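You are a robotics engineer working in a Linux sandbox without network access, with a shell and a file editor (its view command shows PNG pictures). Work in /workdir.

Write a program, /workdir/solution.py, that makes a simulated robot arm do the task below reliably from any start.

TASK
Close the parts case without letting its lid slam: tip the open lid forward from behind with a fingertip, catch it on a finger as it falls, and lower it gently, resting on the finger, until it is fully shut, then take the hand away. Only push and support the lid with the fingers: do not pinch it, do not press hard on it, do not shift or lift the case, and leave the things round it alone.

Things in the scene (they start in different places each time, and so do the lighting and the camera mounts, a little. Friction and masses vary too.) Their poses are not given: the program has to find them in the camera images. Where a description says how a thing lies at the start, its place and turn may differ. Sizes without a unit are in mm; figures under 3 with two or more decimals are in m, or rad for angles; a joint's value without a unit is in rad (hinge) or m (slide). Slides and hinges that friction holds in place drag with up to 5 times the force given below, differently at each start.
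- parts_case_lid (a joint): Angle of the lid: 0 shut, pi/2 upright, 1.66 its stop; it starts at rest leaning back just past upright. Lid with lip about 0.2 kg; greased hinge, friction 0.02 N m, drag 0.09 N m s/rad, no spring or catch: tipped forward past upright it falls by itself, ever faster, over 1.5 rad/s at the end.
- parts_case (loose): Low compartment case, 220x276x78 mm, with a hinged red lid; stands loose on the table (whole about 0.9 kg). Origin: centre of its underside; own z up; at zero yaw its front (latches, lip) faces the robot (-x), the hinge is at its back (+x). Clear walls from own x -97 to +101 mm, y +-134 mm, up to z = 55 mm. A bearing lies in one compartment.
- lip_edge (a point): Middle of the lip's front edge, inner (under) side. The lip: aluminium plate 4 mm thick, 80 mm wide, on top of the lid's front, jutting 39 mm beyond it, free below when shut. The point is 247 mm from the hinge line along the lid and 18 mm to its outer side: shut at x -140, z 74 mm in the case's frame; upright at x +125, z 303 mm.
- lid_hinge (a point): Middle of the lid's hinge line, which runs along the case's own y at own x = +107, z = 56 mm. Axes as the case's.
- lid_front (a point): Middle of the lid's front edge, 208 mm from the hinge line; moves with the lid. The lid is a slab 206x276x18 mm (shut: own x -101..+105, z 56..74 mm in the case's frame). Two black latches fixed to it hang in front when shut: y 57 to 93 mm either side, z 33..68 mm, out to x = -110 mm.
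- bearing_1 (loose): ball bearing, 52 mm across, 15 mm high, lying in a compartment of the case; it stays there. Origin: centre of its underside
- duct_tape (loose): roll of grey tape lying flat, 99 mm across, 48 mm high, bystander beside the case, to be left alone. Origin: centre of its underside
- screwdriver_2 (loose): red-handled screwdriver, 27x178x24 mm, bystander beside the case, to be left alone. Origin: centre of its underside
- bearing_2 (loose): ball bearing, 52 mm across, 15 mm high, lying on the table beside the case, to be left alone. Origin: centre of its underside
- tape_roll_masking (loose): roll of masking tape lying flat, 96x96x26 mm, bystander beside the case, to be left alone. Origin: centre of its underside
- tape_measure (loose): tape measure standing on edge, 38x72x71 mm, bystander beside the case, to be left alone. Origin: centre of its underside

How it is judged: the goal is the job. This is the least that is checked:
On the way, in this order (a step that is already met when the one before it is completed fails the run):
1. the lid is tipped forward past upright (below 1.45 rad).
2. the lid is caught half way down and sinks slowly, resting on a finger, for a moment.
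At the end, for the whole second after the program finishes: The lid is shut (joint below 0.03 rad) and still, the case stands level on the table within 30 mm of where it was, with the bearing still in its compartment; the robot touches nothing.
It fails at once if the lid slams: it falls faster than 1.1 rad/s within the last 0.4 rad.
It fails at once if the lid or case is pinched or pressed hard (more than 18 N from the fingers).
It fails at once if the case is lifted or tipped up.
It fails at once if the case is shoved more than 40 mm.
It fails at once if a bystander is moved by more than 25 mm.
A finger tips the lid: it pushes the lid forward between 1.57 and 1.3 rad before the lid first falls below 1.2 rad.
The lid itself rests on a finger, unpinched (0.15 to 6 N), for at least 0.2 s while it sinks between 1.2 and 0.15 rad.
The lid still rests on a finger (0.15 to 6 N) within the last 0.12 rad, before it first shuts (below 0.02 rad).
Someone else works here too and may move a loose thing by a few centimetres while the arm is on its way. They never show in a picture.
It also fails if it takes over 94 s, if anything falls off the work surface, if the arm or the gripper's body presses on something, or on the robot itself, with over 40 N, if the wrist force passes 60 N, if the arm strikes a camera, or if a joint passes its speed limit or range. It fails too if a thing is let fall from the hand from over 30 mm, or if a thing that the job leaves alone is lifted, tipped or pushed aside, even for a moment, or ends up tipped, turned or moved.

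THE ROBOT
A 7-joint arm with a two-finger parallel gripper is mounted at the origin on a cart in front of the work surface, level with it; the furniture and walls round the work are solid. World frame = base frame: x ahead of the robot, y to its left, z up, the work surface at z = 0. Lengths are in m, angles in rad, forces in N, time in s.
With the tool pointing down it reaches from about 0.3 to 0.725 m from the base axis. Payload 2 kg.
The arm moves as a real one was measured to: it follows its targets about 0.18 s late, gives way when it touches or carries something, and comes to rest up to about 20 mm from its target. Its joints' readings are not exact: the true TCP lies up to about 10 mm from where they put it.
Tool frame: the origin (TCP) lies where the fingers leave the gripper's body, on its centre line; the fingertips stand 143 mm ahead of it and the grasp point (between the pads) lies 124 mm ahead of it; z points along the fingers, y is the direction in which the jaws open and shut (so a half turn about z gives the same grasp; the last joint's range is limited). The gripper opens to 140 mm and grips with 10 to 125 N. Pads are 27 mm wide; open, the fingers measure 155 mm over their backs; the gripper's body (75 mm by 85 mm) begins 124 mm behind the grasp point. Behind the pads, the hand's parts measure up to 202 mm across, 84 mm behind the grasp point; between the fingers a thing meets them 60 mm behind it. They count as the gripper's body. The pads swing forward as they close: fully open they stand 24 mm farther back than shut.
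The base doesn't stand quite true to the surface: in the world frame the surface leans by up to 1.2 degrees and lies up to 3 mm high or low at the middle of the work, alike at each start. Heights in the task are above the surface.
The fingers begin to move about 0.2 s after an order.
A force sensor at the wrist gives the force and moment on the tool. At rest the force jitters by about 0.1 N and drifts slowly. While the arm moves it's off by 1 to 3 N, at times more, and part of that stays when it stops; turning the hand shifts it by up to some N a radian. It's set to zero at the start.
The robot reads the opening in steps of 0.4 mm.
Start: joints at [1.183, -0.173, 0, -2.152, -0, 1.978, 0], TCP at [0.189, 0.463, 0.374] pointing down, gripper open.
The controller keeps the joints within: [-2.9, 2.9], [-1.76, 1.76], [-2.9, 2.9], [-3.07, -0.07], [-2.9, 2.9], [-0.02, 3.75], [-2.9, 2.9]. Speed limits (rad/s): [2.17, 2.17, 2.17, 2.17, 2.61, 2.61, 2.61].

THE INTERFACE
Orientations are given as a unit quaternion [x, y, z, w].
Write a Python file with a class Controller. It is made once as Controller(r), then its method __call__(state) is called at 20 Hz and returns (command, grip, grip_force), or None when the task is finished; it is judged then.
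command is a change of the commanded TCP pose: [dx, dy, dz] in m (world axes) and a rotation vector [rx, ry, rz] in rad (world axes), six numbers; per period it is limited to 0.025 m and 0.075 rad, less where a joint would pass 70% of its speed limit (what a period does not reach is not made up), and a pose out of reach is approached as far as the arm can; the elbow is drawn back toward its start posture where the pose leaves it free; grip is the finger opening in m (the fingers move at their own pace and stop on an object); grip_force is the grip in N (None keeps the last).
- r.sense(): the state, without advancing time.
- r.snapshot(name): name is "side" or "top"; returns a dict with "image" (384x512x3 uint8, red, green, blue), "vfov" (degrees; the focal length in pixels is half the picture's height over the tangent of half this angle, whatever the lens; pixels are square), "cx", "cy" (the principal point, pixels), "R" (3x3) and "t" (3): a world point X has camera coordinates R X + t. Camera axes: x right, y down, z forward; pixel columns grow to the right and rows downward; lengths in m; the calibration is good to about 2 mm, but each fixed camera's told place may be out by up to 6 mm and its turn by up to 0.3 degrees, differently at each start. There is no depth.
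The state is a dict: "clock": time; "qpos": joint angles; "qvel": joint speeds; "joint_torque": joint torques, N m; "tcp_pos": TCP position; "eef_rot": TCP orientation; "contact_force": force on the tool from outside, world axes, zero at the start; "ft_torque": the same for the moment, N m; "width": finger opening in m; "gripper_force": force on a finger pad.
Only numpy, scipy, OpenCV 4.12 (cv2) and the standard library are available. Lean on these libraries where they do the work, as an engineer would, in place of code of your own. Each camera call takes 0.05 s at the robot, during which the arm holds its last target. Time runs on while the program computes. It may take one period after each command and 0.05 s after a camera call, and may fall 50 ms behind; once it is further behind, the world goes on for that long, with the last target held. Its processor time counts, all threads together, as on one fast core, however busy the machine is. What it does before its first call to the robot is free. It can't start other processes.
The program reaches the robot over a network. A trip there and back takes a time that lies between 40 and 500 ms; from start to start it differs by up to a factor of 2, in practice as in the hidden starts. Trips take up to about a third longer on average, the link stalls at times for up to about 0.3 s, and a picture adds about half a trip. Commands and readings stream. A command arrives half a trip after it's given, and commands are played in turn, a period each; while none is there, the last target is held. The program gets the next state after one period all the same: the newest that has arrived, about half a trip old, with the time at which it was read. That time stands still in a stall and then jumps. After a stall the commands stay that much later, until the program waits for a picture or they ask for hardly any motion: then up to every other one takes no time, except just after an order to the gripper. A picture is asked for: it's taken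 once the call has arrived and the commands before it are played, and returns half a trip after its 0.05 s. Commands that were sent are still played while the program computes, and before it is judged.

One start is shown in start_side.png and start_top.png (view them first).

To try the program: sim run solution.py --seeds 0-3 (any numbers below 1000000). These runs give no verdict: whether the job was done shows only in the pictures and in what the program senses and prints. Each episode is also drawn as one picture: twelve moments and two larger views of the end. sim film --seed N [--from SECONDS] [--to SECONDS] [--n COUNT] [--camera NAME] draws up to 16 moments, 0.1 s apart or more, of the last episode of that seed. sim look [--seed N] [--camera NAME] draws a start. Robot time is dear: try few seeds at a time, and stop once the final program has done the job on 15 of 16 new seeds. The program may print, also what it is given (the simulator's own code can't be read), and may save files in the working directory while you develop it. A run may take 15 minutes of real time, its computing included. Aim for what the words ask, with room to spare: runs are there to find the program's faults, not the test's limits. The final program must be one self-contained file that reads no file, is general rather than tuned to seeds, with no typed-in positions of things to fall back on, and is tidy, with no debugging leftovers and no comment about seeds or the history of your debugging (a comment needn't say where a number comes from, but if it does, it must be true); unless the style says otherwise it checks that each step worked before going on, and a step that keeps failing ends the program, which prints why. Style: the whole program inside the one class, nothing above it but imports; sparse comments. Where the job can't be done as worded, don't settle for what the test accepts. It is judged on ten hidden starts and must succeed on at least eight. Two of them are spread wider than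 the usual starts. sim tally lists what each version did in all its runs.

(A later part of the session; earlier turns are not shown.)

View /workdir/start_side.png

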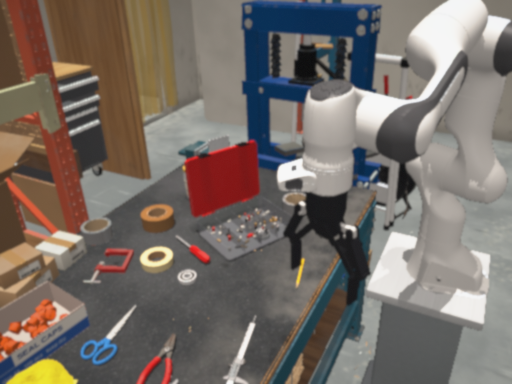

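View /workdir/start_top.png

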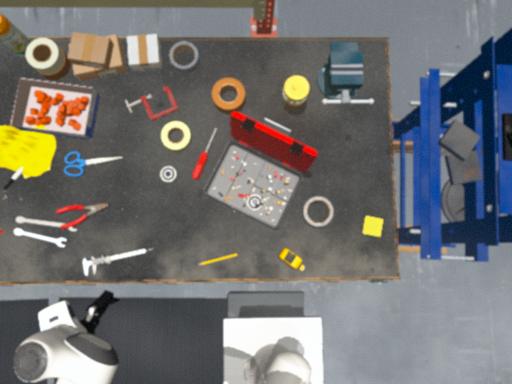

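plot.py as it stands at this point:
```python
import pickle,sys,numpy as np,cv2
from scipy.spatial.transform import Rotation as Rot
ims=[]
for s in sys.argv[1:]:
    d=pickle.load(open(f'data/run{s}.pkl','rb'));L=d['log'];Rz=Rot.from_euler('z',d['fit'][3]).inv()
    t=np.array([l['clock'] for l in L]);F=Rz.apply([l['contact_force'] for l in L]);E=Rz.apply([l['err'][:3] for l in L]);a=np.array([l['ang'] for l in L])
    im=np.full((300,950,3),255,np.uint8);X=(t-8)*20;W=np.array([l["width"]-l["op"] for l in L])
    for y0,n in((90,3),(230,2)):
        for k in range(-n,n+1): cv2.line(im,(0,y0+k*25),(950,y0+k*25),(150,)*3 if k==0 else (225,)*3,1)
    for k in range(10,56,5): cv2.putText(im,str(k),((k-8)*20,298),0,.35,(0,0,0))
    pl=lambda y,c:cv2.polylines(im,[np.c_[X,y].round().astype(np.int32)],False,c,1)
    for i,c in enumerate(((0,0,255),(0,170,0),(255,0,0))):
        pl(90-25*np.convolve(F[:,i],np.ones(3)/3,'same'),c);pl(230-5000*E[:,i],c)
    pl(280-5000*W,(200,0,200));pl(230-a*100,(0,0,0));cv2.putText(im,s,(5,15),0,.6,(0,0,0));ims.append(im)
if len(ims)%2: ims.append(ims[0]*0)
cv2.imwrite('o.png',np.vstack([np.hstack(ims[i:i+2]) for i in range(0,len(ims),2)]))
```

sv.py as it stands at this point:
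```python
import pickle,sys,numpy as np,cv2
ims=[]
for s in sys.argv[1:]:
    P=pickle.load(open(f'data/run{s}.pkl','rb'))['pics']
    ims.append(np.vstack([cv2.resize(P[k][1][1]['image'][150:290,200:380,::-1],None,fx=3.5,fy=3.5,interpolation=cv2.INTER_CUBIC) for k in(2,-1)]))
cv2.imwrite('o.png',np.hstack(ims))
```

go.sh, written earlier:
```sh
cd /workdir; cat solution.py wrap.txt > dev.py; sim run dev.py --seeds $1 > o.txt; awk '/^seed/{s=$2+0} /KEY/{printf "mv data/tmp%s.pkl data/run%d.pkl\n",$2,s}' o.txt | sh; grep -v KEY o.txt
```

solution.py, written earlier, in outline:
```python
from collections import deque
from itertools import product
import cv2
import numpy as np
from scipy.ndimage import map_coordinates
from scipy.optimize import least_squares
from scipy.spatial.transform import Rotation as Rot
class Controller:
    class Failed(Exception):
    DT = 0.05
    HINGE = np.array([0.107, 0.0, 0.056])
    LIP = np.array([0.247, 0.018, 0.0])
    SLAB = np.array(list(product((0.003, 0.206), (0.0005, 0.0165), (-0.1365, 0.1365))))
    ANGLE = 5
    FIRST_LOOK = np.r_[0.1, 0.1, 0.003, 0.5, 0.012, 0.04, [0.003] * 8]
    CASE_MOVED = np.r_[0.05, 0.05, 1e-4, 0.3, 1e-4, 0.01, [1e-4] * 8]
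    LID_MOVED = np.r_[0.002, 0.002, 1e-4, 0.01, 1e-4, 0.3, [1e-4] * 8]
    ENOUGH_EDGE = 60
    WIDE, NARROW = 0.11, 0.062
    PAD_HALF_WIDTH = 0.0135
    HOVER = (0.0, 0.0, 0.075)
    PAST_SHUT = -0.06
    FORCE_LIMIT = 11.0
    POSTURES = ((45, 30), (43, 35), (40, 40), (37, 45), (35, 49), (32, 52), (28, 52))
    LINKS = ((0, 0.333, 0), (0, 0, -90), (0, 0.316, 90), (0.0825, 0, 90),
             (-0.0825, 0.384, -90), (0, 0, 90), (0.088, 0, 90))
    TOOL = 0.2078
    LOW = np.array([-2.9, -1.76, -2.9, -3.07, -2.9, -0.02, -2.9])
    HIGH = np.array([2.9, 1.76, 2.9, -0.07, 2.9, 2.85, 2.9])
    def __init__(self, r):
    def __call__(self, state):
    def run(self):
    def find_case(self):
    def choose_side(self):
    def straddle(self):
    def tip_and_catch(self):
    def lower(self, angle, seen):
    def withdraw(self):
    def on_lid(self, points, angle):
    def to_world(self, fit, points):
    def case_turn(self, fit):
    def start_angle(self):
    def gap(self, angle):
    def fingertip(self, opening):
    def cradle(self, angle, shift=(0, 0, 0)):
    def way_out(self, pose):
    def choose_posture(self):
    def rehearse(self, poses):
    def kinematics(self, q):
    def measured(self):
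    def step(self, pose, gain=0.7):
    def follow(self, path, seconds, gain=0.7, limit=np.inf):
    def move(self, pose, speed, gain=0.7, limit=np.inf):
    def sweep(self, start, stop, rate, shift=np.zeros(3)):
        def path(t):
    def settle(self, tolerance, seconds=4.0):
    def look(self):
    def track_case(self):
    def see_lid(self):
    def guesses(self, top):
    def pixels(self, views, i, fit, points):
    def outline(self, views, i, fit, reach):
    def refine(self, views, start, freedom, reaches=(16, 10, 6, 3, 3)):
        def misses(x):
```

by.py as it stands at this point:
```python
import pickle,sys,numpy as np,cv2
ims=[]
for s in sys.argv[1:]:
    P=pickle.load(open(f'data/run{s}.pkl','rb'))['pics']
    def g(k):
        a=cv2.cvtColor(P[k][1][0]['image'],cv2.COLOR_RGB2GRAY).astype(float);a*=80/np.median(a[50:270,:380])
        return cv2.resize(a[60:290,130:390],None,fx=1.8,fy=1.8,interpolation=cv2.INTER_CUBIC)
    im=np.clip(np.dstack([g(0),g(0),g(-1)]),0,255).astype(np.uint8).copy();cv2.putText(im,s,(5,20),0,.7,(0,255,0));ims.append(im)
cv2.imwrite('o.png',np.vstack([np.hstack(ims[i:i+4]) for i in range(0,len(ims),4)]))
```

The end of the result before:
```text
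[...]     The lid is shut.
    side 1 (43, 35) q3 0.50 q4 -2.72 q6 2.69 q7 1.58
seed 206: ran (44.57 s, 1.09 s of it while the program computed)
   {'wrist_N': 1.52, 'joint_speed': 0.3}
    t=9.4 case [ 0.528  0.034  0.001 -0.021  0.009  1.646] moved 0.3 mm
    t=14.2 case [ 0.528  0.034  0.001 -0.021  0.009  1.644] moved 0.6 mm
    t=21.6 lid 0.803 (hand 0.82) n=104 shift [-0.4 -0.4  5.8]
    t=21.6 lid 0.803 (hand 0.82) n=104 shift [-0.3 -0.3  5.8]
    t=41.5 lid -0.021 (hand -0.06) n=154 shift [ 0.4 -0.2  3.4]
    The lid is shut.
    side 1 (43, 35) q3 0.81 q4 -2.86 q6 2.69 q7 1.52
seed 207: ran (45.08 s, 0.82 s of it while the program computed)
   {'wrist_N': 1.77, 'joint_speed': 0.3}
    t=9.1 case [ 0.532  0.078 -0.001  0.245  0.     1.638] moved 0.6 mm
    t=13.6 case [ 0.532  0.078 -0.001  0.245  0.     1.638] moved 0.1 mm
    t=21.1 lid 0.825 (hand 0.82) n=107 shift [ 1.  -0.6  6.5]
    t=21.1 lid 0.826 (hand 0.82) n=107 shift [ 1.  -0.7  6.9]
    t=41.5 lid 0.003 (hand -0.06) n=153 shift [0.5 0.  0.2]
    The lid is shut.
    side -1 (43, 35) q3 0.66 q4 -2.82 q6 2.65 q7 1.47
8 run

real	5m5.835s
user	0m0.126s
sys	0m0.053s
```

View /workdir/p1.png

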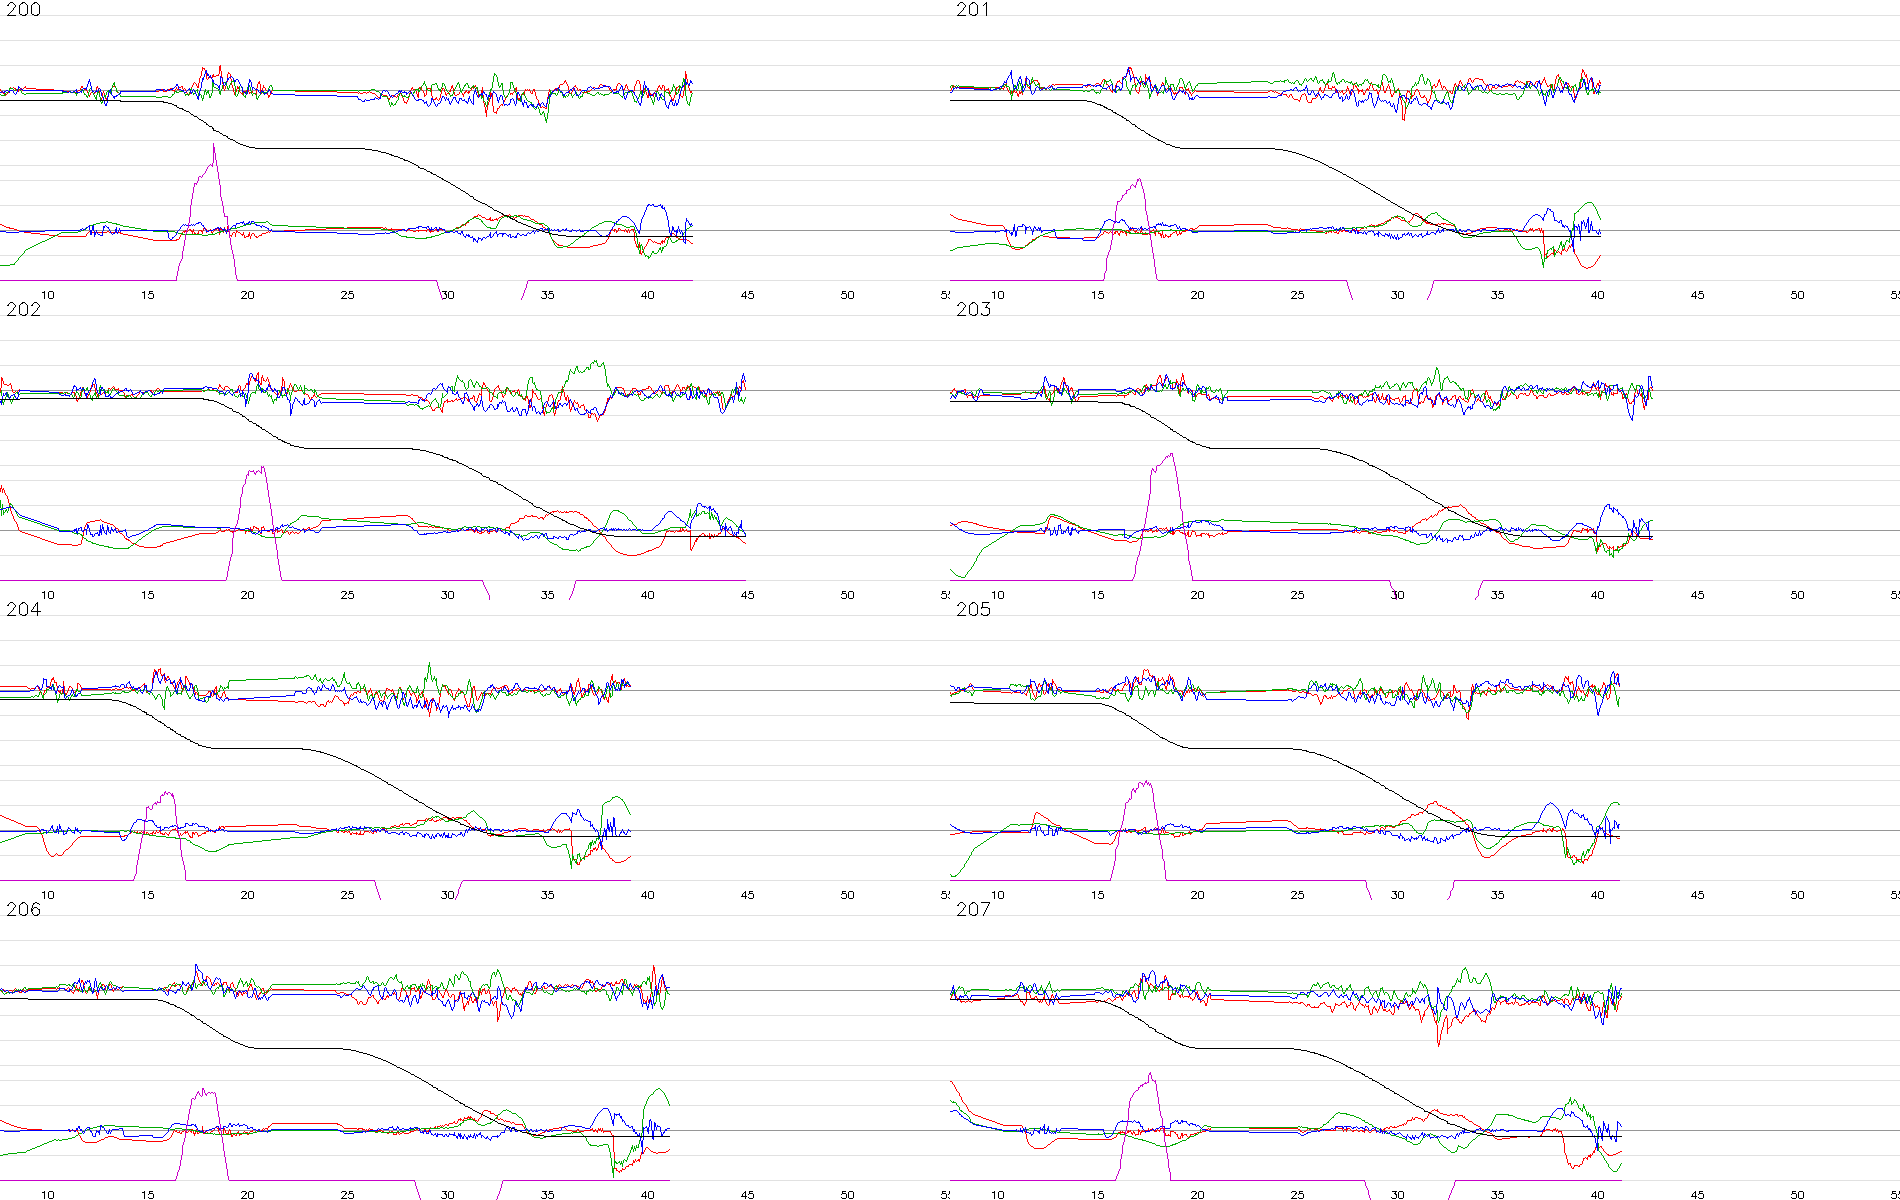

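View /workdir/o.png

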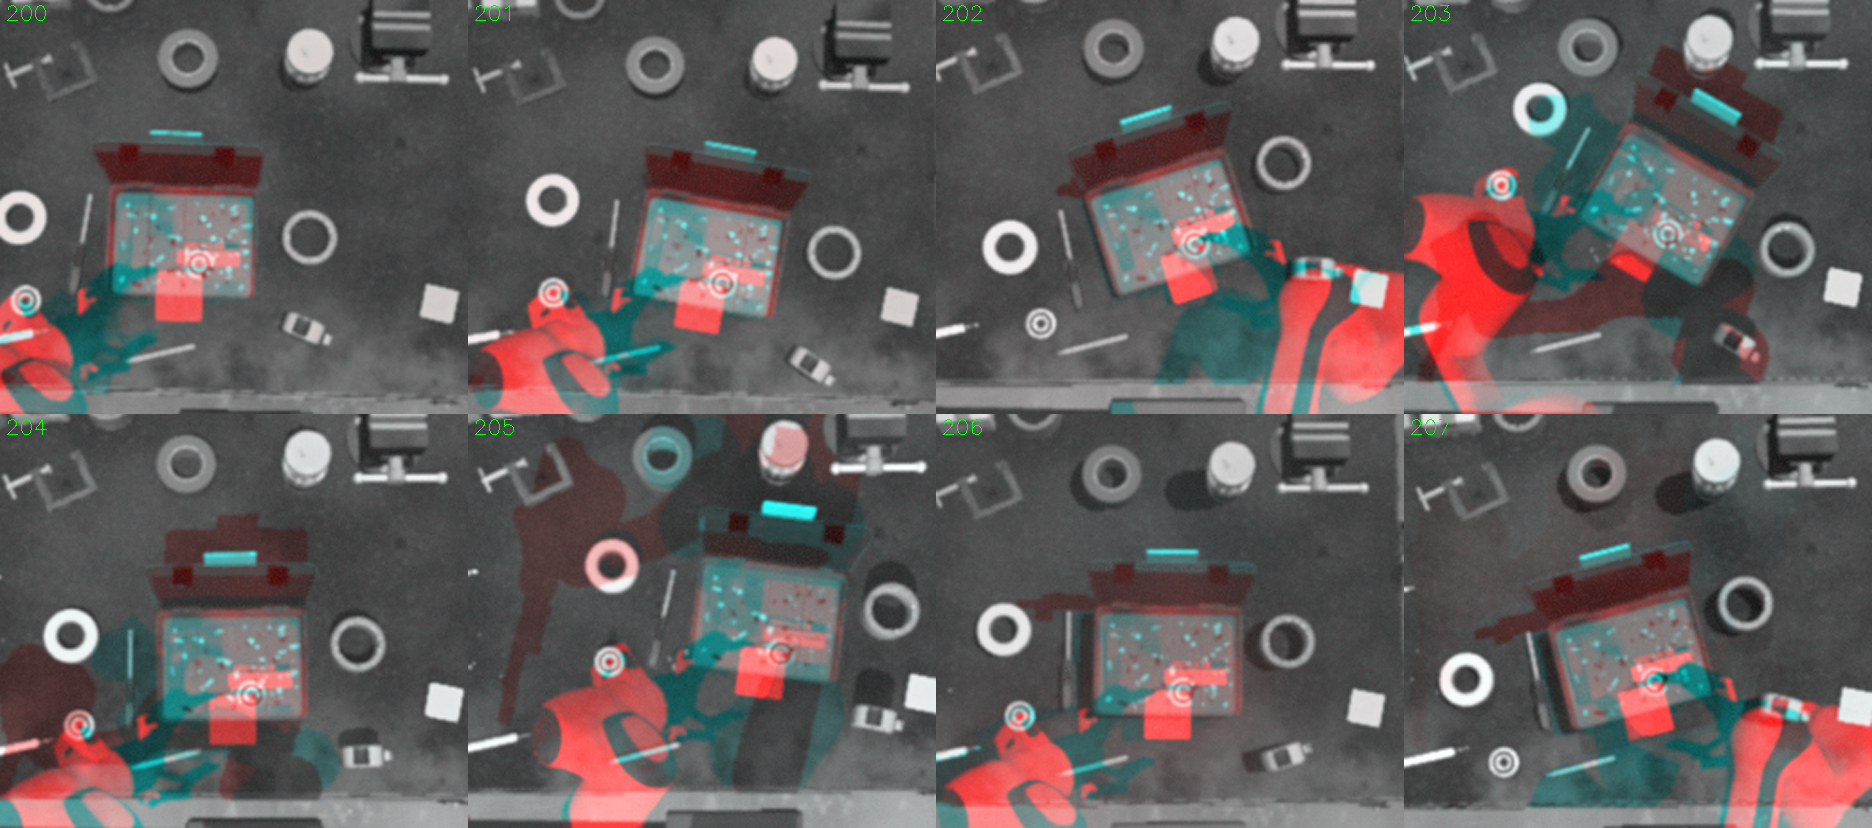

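```bash
cd /workdir; sh go.sh 208-215 | grep -v -e drawn -e printed: | sed 's/peaks (.*limit)://'; python plot.py $(seq 208 215); cp o.png p1.png; python by.py $(seq 208 215)
cat > unl.py <<'E'
import pickle,sys,numpy as np
from scipy.spatial.transform import Rotation as Rot
from solution import Controller as C
c=C.__new__(C)
for s in sys.argv[1:]:
    d=pickle.load(open(f'data/run{s}.pkl','rb'));L=d['log'];f=d['fit']
    a=np.array([l['ang'] for l in L]);t=np.array([l['clock'] for l in L]);F=np.array([l['contact_force'] for l in L])
    k0=np.flatnonzero(a>.45)[-1];k1=np.flatnonzero(a>-.0599)[-1]+35
    R=Rot.from_quat(L[k1]['eef_rot']);n=R.apply([0,1,0]);n*=np.sign(n[2]);Fn=F@n
    k=max(range(k0,k1),key=lambda k:Fn[k:k+20].mean()-Fn[k-20:k].mean())
    tip=c.case_turn(f).inv().apply(L[k]['tip']-f[:3]);nn=c.case_turn(f).inv().apply(n)
    th=np.linspace(-.2,.5,700);e=[abs((c.on_lid(c.LIP,x)-tip)@nn) for x in th]
    print(s,'t %.1f load %.2f N, lid angle by arm readings %.3f, tip under lip %.0f mm, pad speed %.0f mm/s'%(t[k],Fn[k:k+20].mean()-Fn[k-20:k].mean(),th[np.argmin(e)],(tip[0]+.14)*1e3,1e3*np.linalg.norm(L[k]['tip']-L[k-6]['tip'])/(t[k]-t[k-6])))
E
python unl.py $(seq 200 215)
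```

View /workdir/p1.png

View /workdir/o.png

```text
seed 208: ran (45.32 s, 0.99 s of it while the program computed)
   {'wrist_N': 1.63, 'joint_speed': 0.3}
    t=8.9 case [0.544 0.143 0.001 0.044 0.007 1.64 ] moved 0.2 mm
    t=13.6 case [0.544 0.143 0.001 0.044 0.007 1.64 ] moved 0.2 mm
    t=21.3 lid 0.812 (hand 0.82) n=103 shift [-0.8  0.7 -8.1]
    t=21.3 lid 0.813 (hand 0.82) n=104 shift [-0.9  0.7 -8.6]
    t=41.7 lid -0.018 (hand -0.06) n=158 shift [-0.1  0.9 -0.2]
    The lid is shut.
    side 1 (45, 30) q3 0.45 q4 -2.72 q6 2.59 q7 1.40
seed 209: ran (43.73 s, 0.99 s of it while the program computed)
   {'wrist_N': 1.41, 'joint_speed': 0.28}
    t=8.1 case [ 0.523  0.077  0.001 -0.151  0.011  1.61 ] moved 0.2 mm
    t=13.5 case [ 0.523  0.077  0.001 -0.151  0.011  1.611] moved 0.2 mm
    t=20.4 lid 0.813 (hand 0.82) n=110 shift [-0.   0.6 -8.3]
    t=20.4 lid 0.813 (hand 0.82) n=110 shift [-0.   0.5 -8.2]
    t=40.5 lid -0.022 (hand -0.06) n=158 shift [0.5 0.4 0.7]
    The lid is shut.
    side 1 (45, 30) q3 0.51 q4 -2.76 q6 2.52 q7 1.31
seed 210: ran (46.03 s, 1.14 s of it while the program computed)
   {'wrist_N': 1.3, 'joint_speed': 0.32}
    t=9.9 case [ 0.538 -0.019 -0.    -0.178  0.008  1.604] moved 1.1 mm
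    t=15.0 case [ 0.539 -0.019 -0.    -0.178  0.008  1.605] moved 0.6 mm
    t=22.1 lid 0.828 (hand 0.82) n=98 shift [-0.1 -0.1 -9.2]
    t=22.1 lid 0.828 (hand 0.82) n=98 shift [-0.1 -0.  -9.1]
    t=42.5 lid -0.021 (hand -0.06) n=155 shift [ 0.6 -0.5  5. ]
    The lid is shut.
    side 1 (45, 30) q3 0.74 q4 -2.85 q6 2.70 q7 1.46
seed 211: ran (45.64 s, 1.07 s of it while the program computed)
   {'wrist_N': 2.03, 'joint_speed': 0.3}
    t=9.7 case [ 0.507 -0.004 -0.001  0.082  0.003  1.615] moved 0.5 mm
    t=14.9 case [ 0.507 -0.004 -0.001  0.083  0.003  1.615] moved 0.4 mm
    t=22.0 lid 0.807 (hand 0.82) n=104 shift [-0.5  0.2 -0.9]
    t=22.0 lid 0.799 (hand 0.82) n=105 shift [-0.2  0.2 -2.4]
    t=42.2 lid -0.006 (hand -0.06) n=154 shift [-0.3  0.6  0.3]
    The lid is shut.
    side -1 (43, 35) q3 0.90 q4 -2.91 q6 2.67 q7 1.48
seed 212: ran (45.03 s, 1.11 s of it while the program computed)
   {'wrist_N': 1.31, 'joint_speed': 0.28}
    t=9.3 case [ 0.534 -0.087 -0.001 -0.182  0.009  1.619] moved 0.8 mm
    t=15.0 case [ 0.533 -0.086 -0.001 -0.182  0.009  1.617] moved 1.1 mm
    t=22.0 lid 0.823 (hand 0.82) n=98 shift [  0.7   1.3 -13.5]
    t=22.0 lid 0.821 (hand 0.82) n=99 shift [  0.6   1.3 -12.5]
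    t=42.0 lid -0.014 (hand -0.06) n=146 shift [ 1.3  1.4 -6.5]
    The lid is shut.
    side 1 (40, 40) q3 0.73 q4 -2.82 q6 2.68 q7 1.58
seed 213: ran (45.19 s, 0.94 s of it while the program computed)
   {'wrist_N': 1.75, 'joint_speed': 0.33}
    t=8.9 case [ 0.569 -0.025  0.001  0.071  0.009  1.625] moved 1.4 mm
    t=14.8 case [ 0.568 -0.023  0.001  0.07   0.009  1.623] moved 1.4 mm
    t=22.0 lid 0.782 (hand 0.82) n=106 shift [ 0.1  0.6 -0.9]
    t=22.0 lid 0.782 (hand 0.82) n=107 shift [ 0.1  0.7 -0.7]
    t=41.9 lid -0.007 (hand -0.06) n=152 shift [ 3.3 -0.7 16.3]
    The lid is shut.
    side -1 (45, 30) q3 0.50 q4 -2.74 q6 2.68 q7 1.44
seed 214: ran (46.41 s, 1.09 s of it while the program computed)
   {'wrist_N': 1.69, 'joint_speed': 0.29}
    t=9.4 case [ 0.534 -0.036 -0.     0.184  0.001  1.623] moved 0.5 mm
    t=14.3 case [ 0.534 -0.036 -0.     0.185  0.001  1.623] moved 0.3 mm
    t=21.9 lid 0.827 (hand 0.82) n=107 shift [ 0.9 -1.9  8.8]
    t=21.9 lid 0.827 (hand 0.82) n=109 shift [ 0.9 -1.7  8.1]
    t=42.8 lid -0.002 (hand -0.06) n=153 shift [ 0.4 -1.5  3.1]
    The lid is shut.
    side -1 (45, 30) q3 0.52 q4 -2.77 q6 2.55 q7 1.33
seed 215: ran (43.63 s, 0.97 s of it while the program computed)
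   {'wrist_N': 2.13, 'joint_speed': 0.33}
    t=9.1 case [ 0.586 -0.094  0.    -0.045  0.001  1.634] moved 0.7 mm
    t=13.2 case [ 0.586 -0.094  0.    -0.046  0.001  1.638] moved 1.1 mm
    t=20.6 lid 0.830 (hand 0.82) n=93 shift [ 0.2  1.8 -8.8]
    t=20.6 lid 0.831 (hand 0.82) n=93 shift [ 0.2  1.8 -8.6]
    t=40.3 lid -0.007 (hand -0.06) n=148 shift [ 3.   0.1 12.5]
    The lid is shut.
    side -1 (45, 30) q3 0.40 q4 -2.69 q6 2.66 q7 1.45
8 run
200 t 35.4 load 0.72 N, lid angle by arm readings 0.034, tip under lip 24 mm, pad speed 18 mm/s
201 t 33.2 load 0.57 N, lid angle by arm readings 0.019, tip under lip 18 mm, pad speed 17 mm/s
202 t 38.3 load 1.11 N, lid angle by arm readings -0.025, tip under lip 17 mm, pad speed 16 mm/s
203 t 35.6 load 0.55 N, lid angle by arm readings 0.047, tip under lip 27 mm, pad speed 17 mm/s
204 t 32.3 load 0.71 N, lid angle by arm readings 0.016, tip under lip 18 mm, pad speed 15 mm/s
205 t 34.0 load 0.74 N, lid angle by arm readings 0.020, tip under lip 16 mm, pad speed 19 mm/s
206 t 34.2 load 0.70 N, lid angle by arm readings 0.023, tip under lip 18 mm, pad speed 17 mm/s
207 t 35.1 load 0.69 N, lid angle by arm readings -0.015, tip under lip 17 mm, pad speed 14 mm/s
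208 t 34.8 load 0.73 N, lid angle by arm readings 0.010, tip under lip 19 mm, pad speed 18 mm/s
209 t 33.5 load 0.58 N, lid angle by arm readings 0.013, tip under lip 20 mm, pad speed 15 mm/s
210 t 35.4 load 0.65 N, lid angle by arm readings 0.010, tip under lip 16 mm, pad speed 17 mm/s
211 t 35.9 load 0.88 N, lid angle by arm readings -0.008, tip under lip 20 mm, pad speed 13 mm/s
212 t 34.5 load 0.44 N, lid angle by arm readings 0.030, tip under lip 17 mm, pad speed 17 mm/s
213 t 35.0 load 1.29 N, lid angle by arm readings 0.013, tip under lip 24 mm, pad speed 17 mm/s
214 t 36.5 load 0.72 N, lid angle by arm readings -0.027, tip under lip 18 mm, pad speed 11 mm/s
215 t 33.7 load 1.41 N, lid angle by arm readings -0.019, tip under lip 17 mm, pad speed 15 mm/s
```

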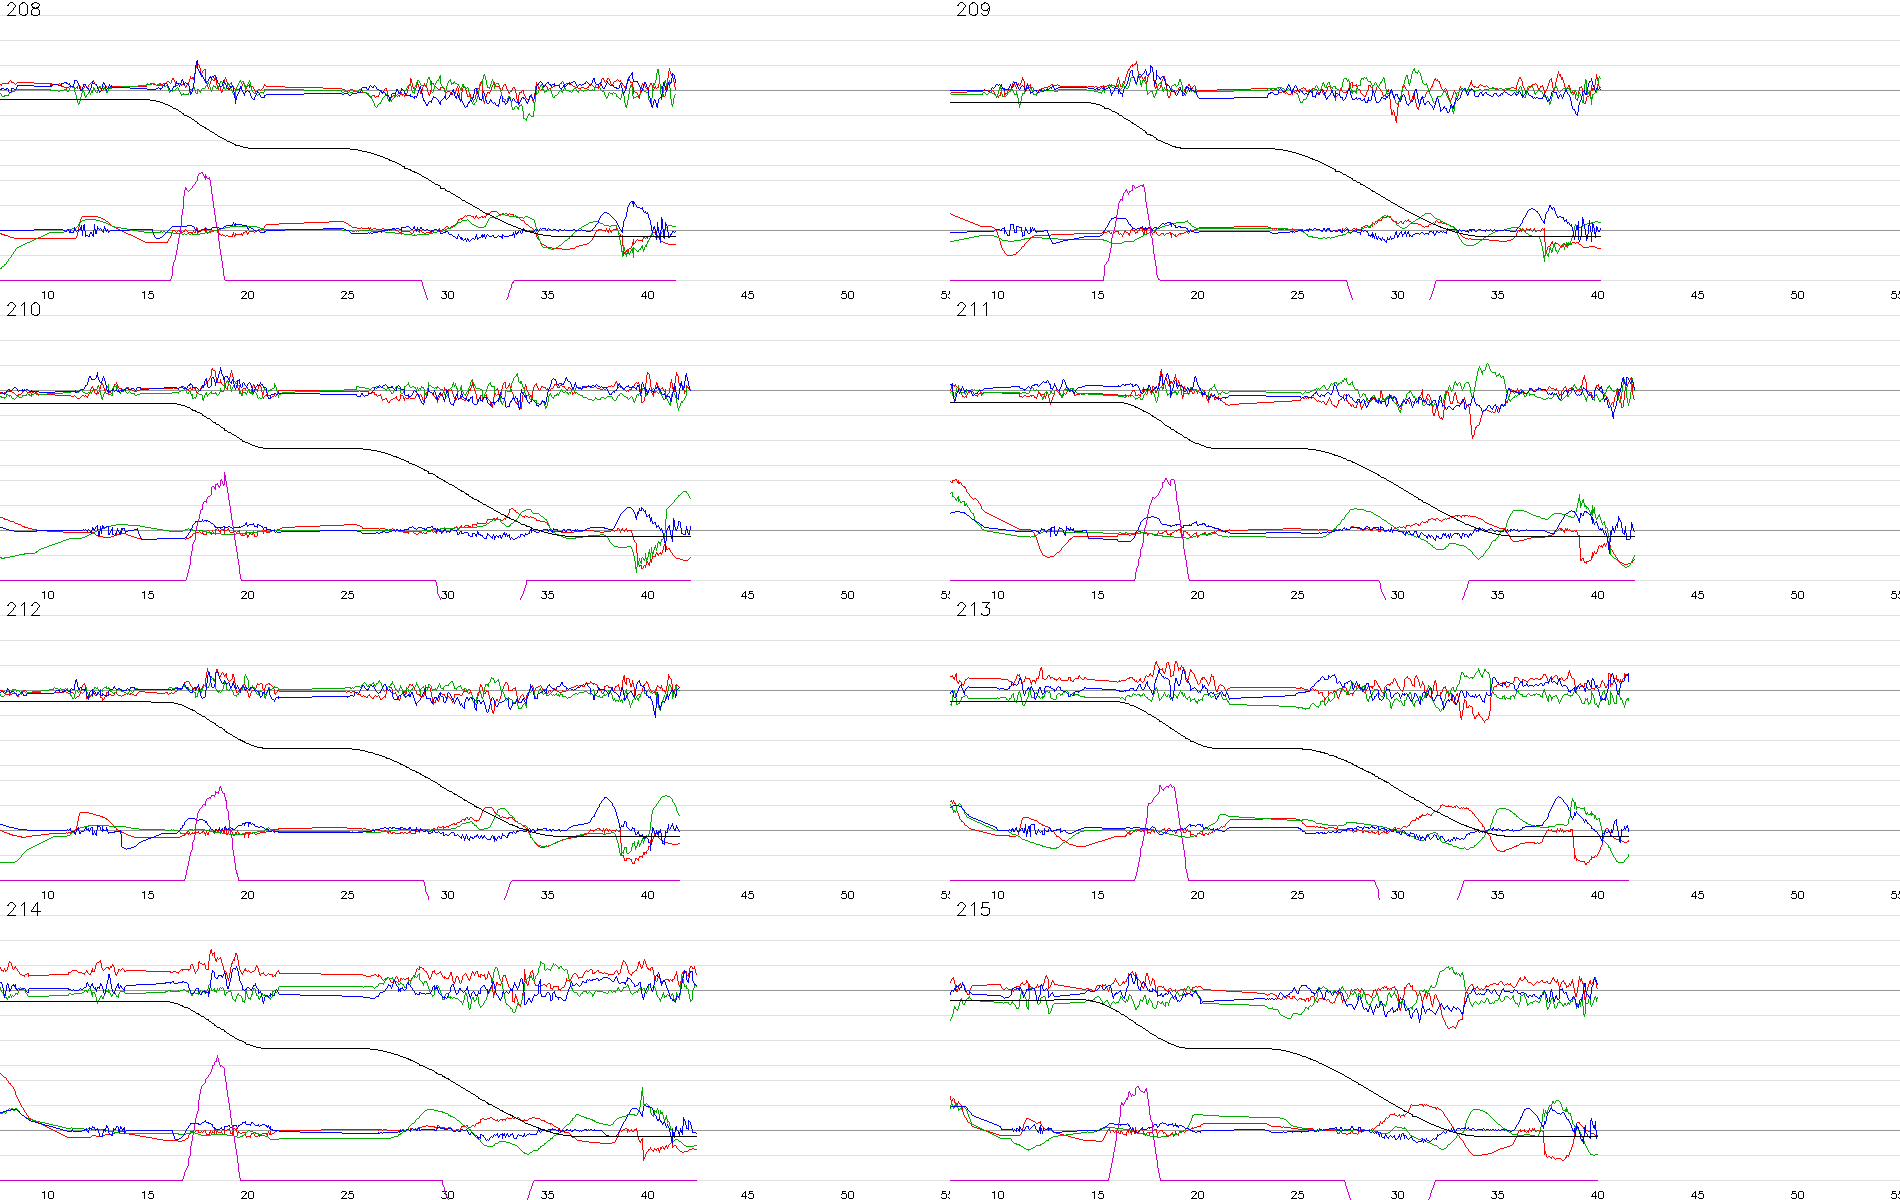

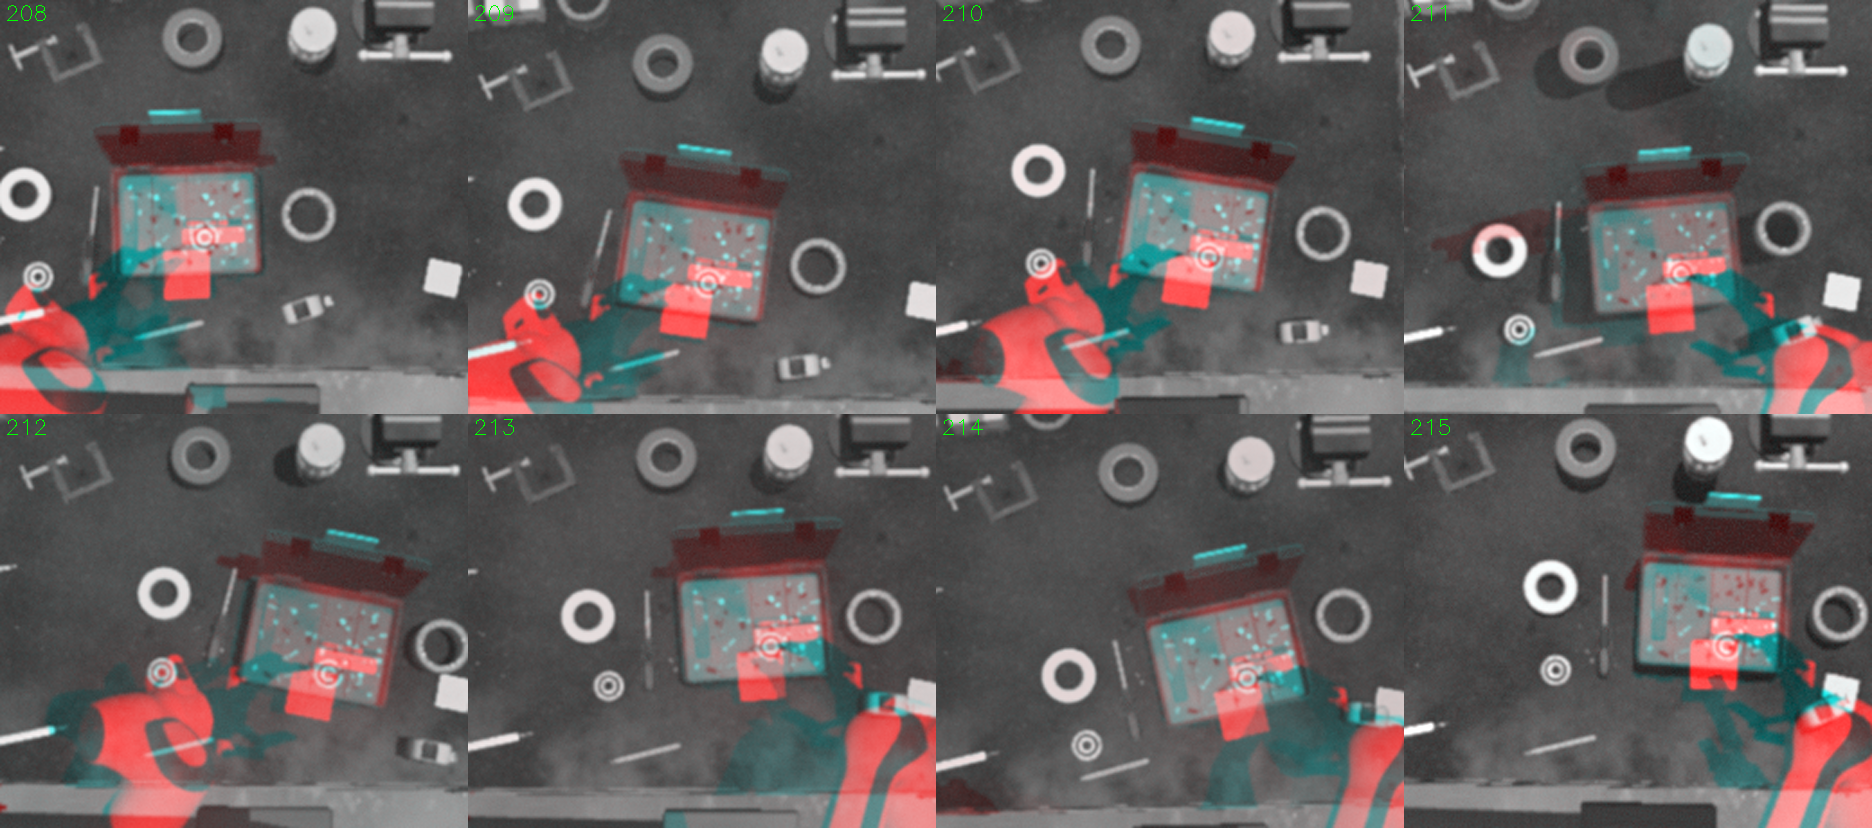

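```bash
cd /workdir; sim film --seed 203 --from 34.7 --to 35.8 --n 12 --camera side; python sv.py 202 207 211; cp o.png a.png; python sv.py 213 214 215; python -c "
import cv2,numpy as np
cv2.imwrite('o.png',cv2.resize(np.vstack([cv2.imread('a.png'),cv2.imread('o.png')]),None,fx=.7,fy=.7))"; sim run solution.py --seeds 216; sim tally | tail -15; ls pics | grep part
```

View /workdir/o.png

View /workdir/pics/part_2_203.png

```text
picture: /workdir/pics/part_2_203.png
seed 216: ran (42.83 s, 0.89 s of it while the program computed)
  peaks (forces smoothed over 0.04 s; joint_speed as a share of its limit): {'wrist_N': 1.9, 'joint_speed': 0.32}
  printed:
    The lid is shut.
seed 216 drawn, picture: /workdir/pics/film_61_216.png
1 run
version 1, cap.py: 12 runs, on seeds 0-11; peak wrist force 0 N, highest fall 0 mm, largest shift of a thing to be left alone 0 mm
version 2, cap.py: 12 runs, on seeds 0-11; peak wrist force 0 N, highest fall 0 mm, largest shift of a thing to be left alone 0 mm
version 3, dev.py: 2 runs, on seeds 3-4; peak wrist force 3 N, highest fall 0 mm, largest shift of a thing to be left alone 5 mm
version 4, dev.py: 4 runs, on seeds 2-4,9; peak wrist force 2 N, highest fall 0 mm, largest shift of a thing to be left alone 0 mm
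version 5, dev.py: 4 runs, on seeds 0-1,7,9; peak wrist force 2 N, highest fall 0 mm, largest shift of a thing to be left alone 0 mm
version 6, dev.py: 8 runs, on seeds 100-107; peak wrist force 2 N, highest fall 0 mm, largest shift of a thing to be left alone 5 mm
version 7, dev.py: 2 runs, on seeds 101,103; peak wrist force 2 N, highest fall 0 mm, largest shift of a thing to be left alone 4 mm
version 8, dev.py: 16 runs, on seeds 200-215; peak wrist force 2 N, highest fall 0 mm, largest shift of a thing to be left alone 4 mm
version 9, solution.py as it stands: 1 runs, on seeds 216; peak wrist force 2 N, highest fall 0 mm, largest shift of a thing to be left alone 4 mm
part_0_9.png
part_1_103.png
part_2_203.png
```

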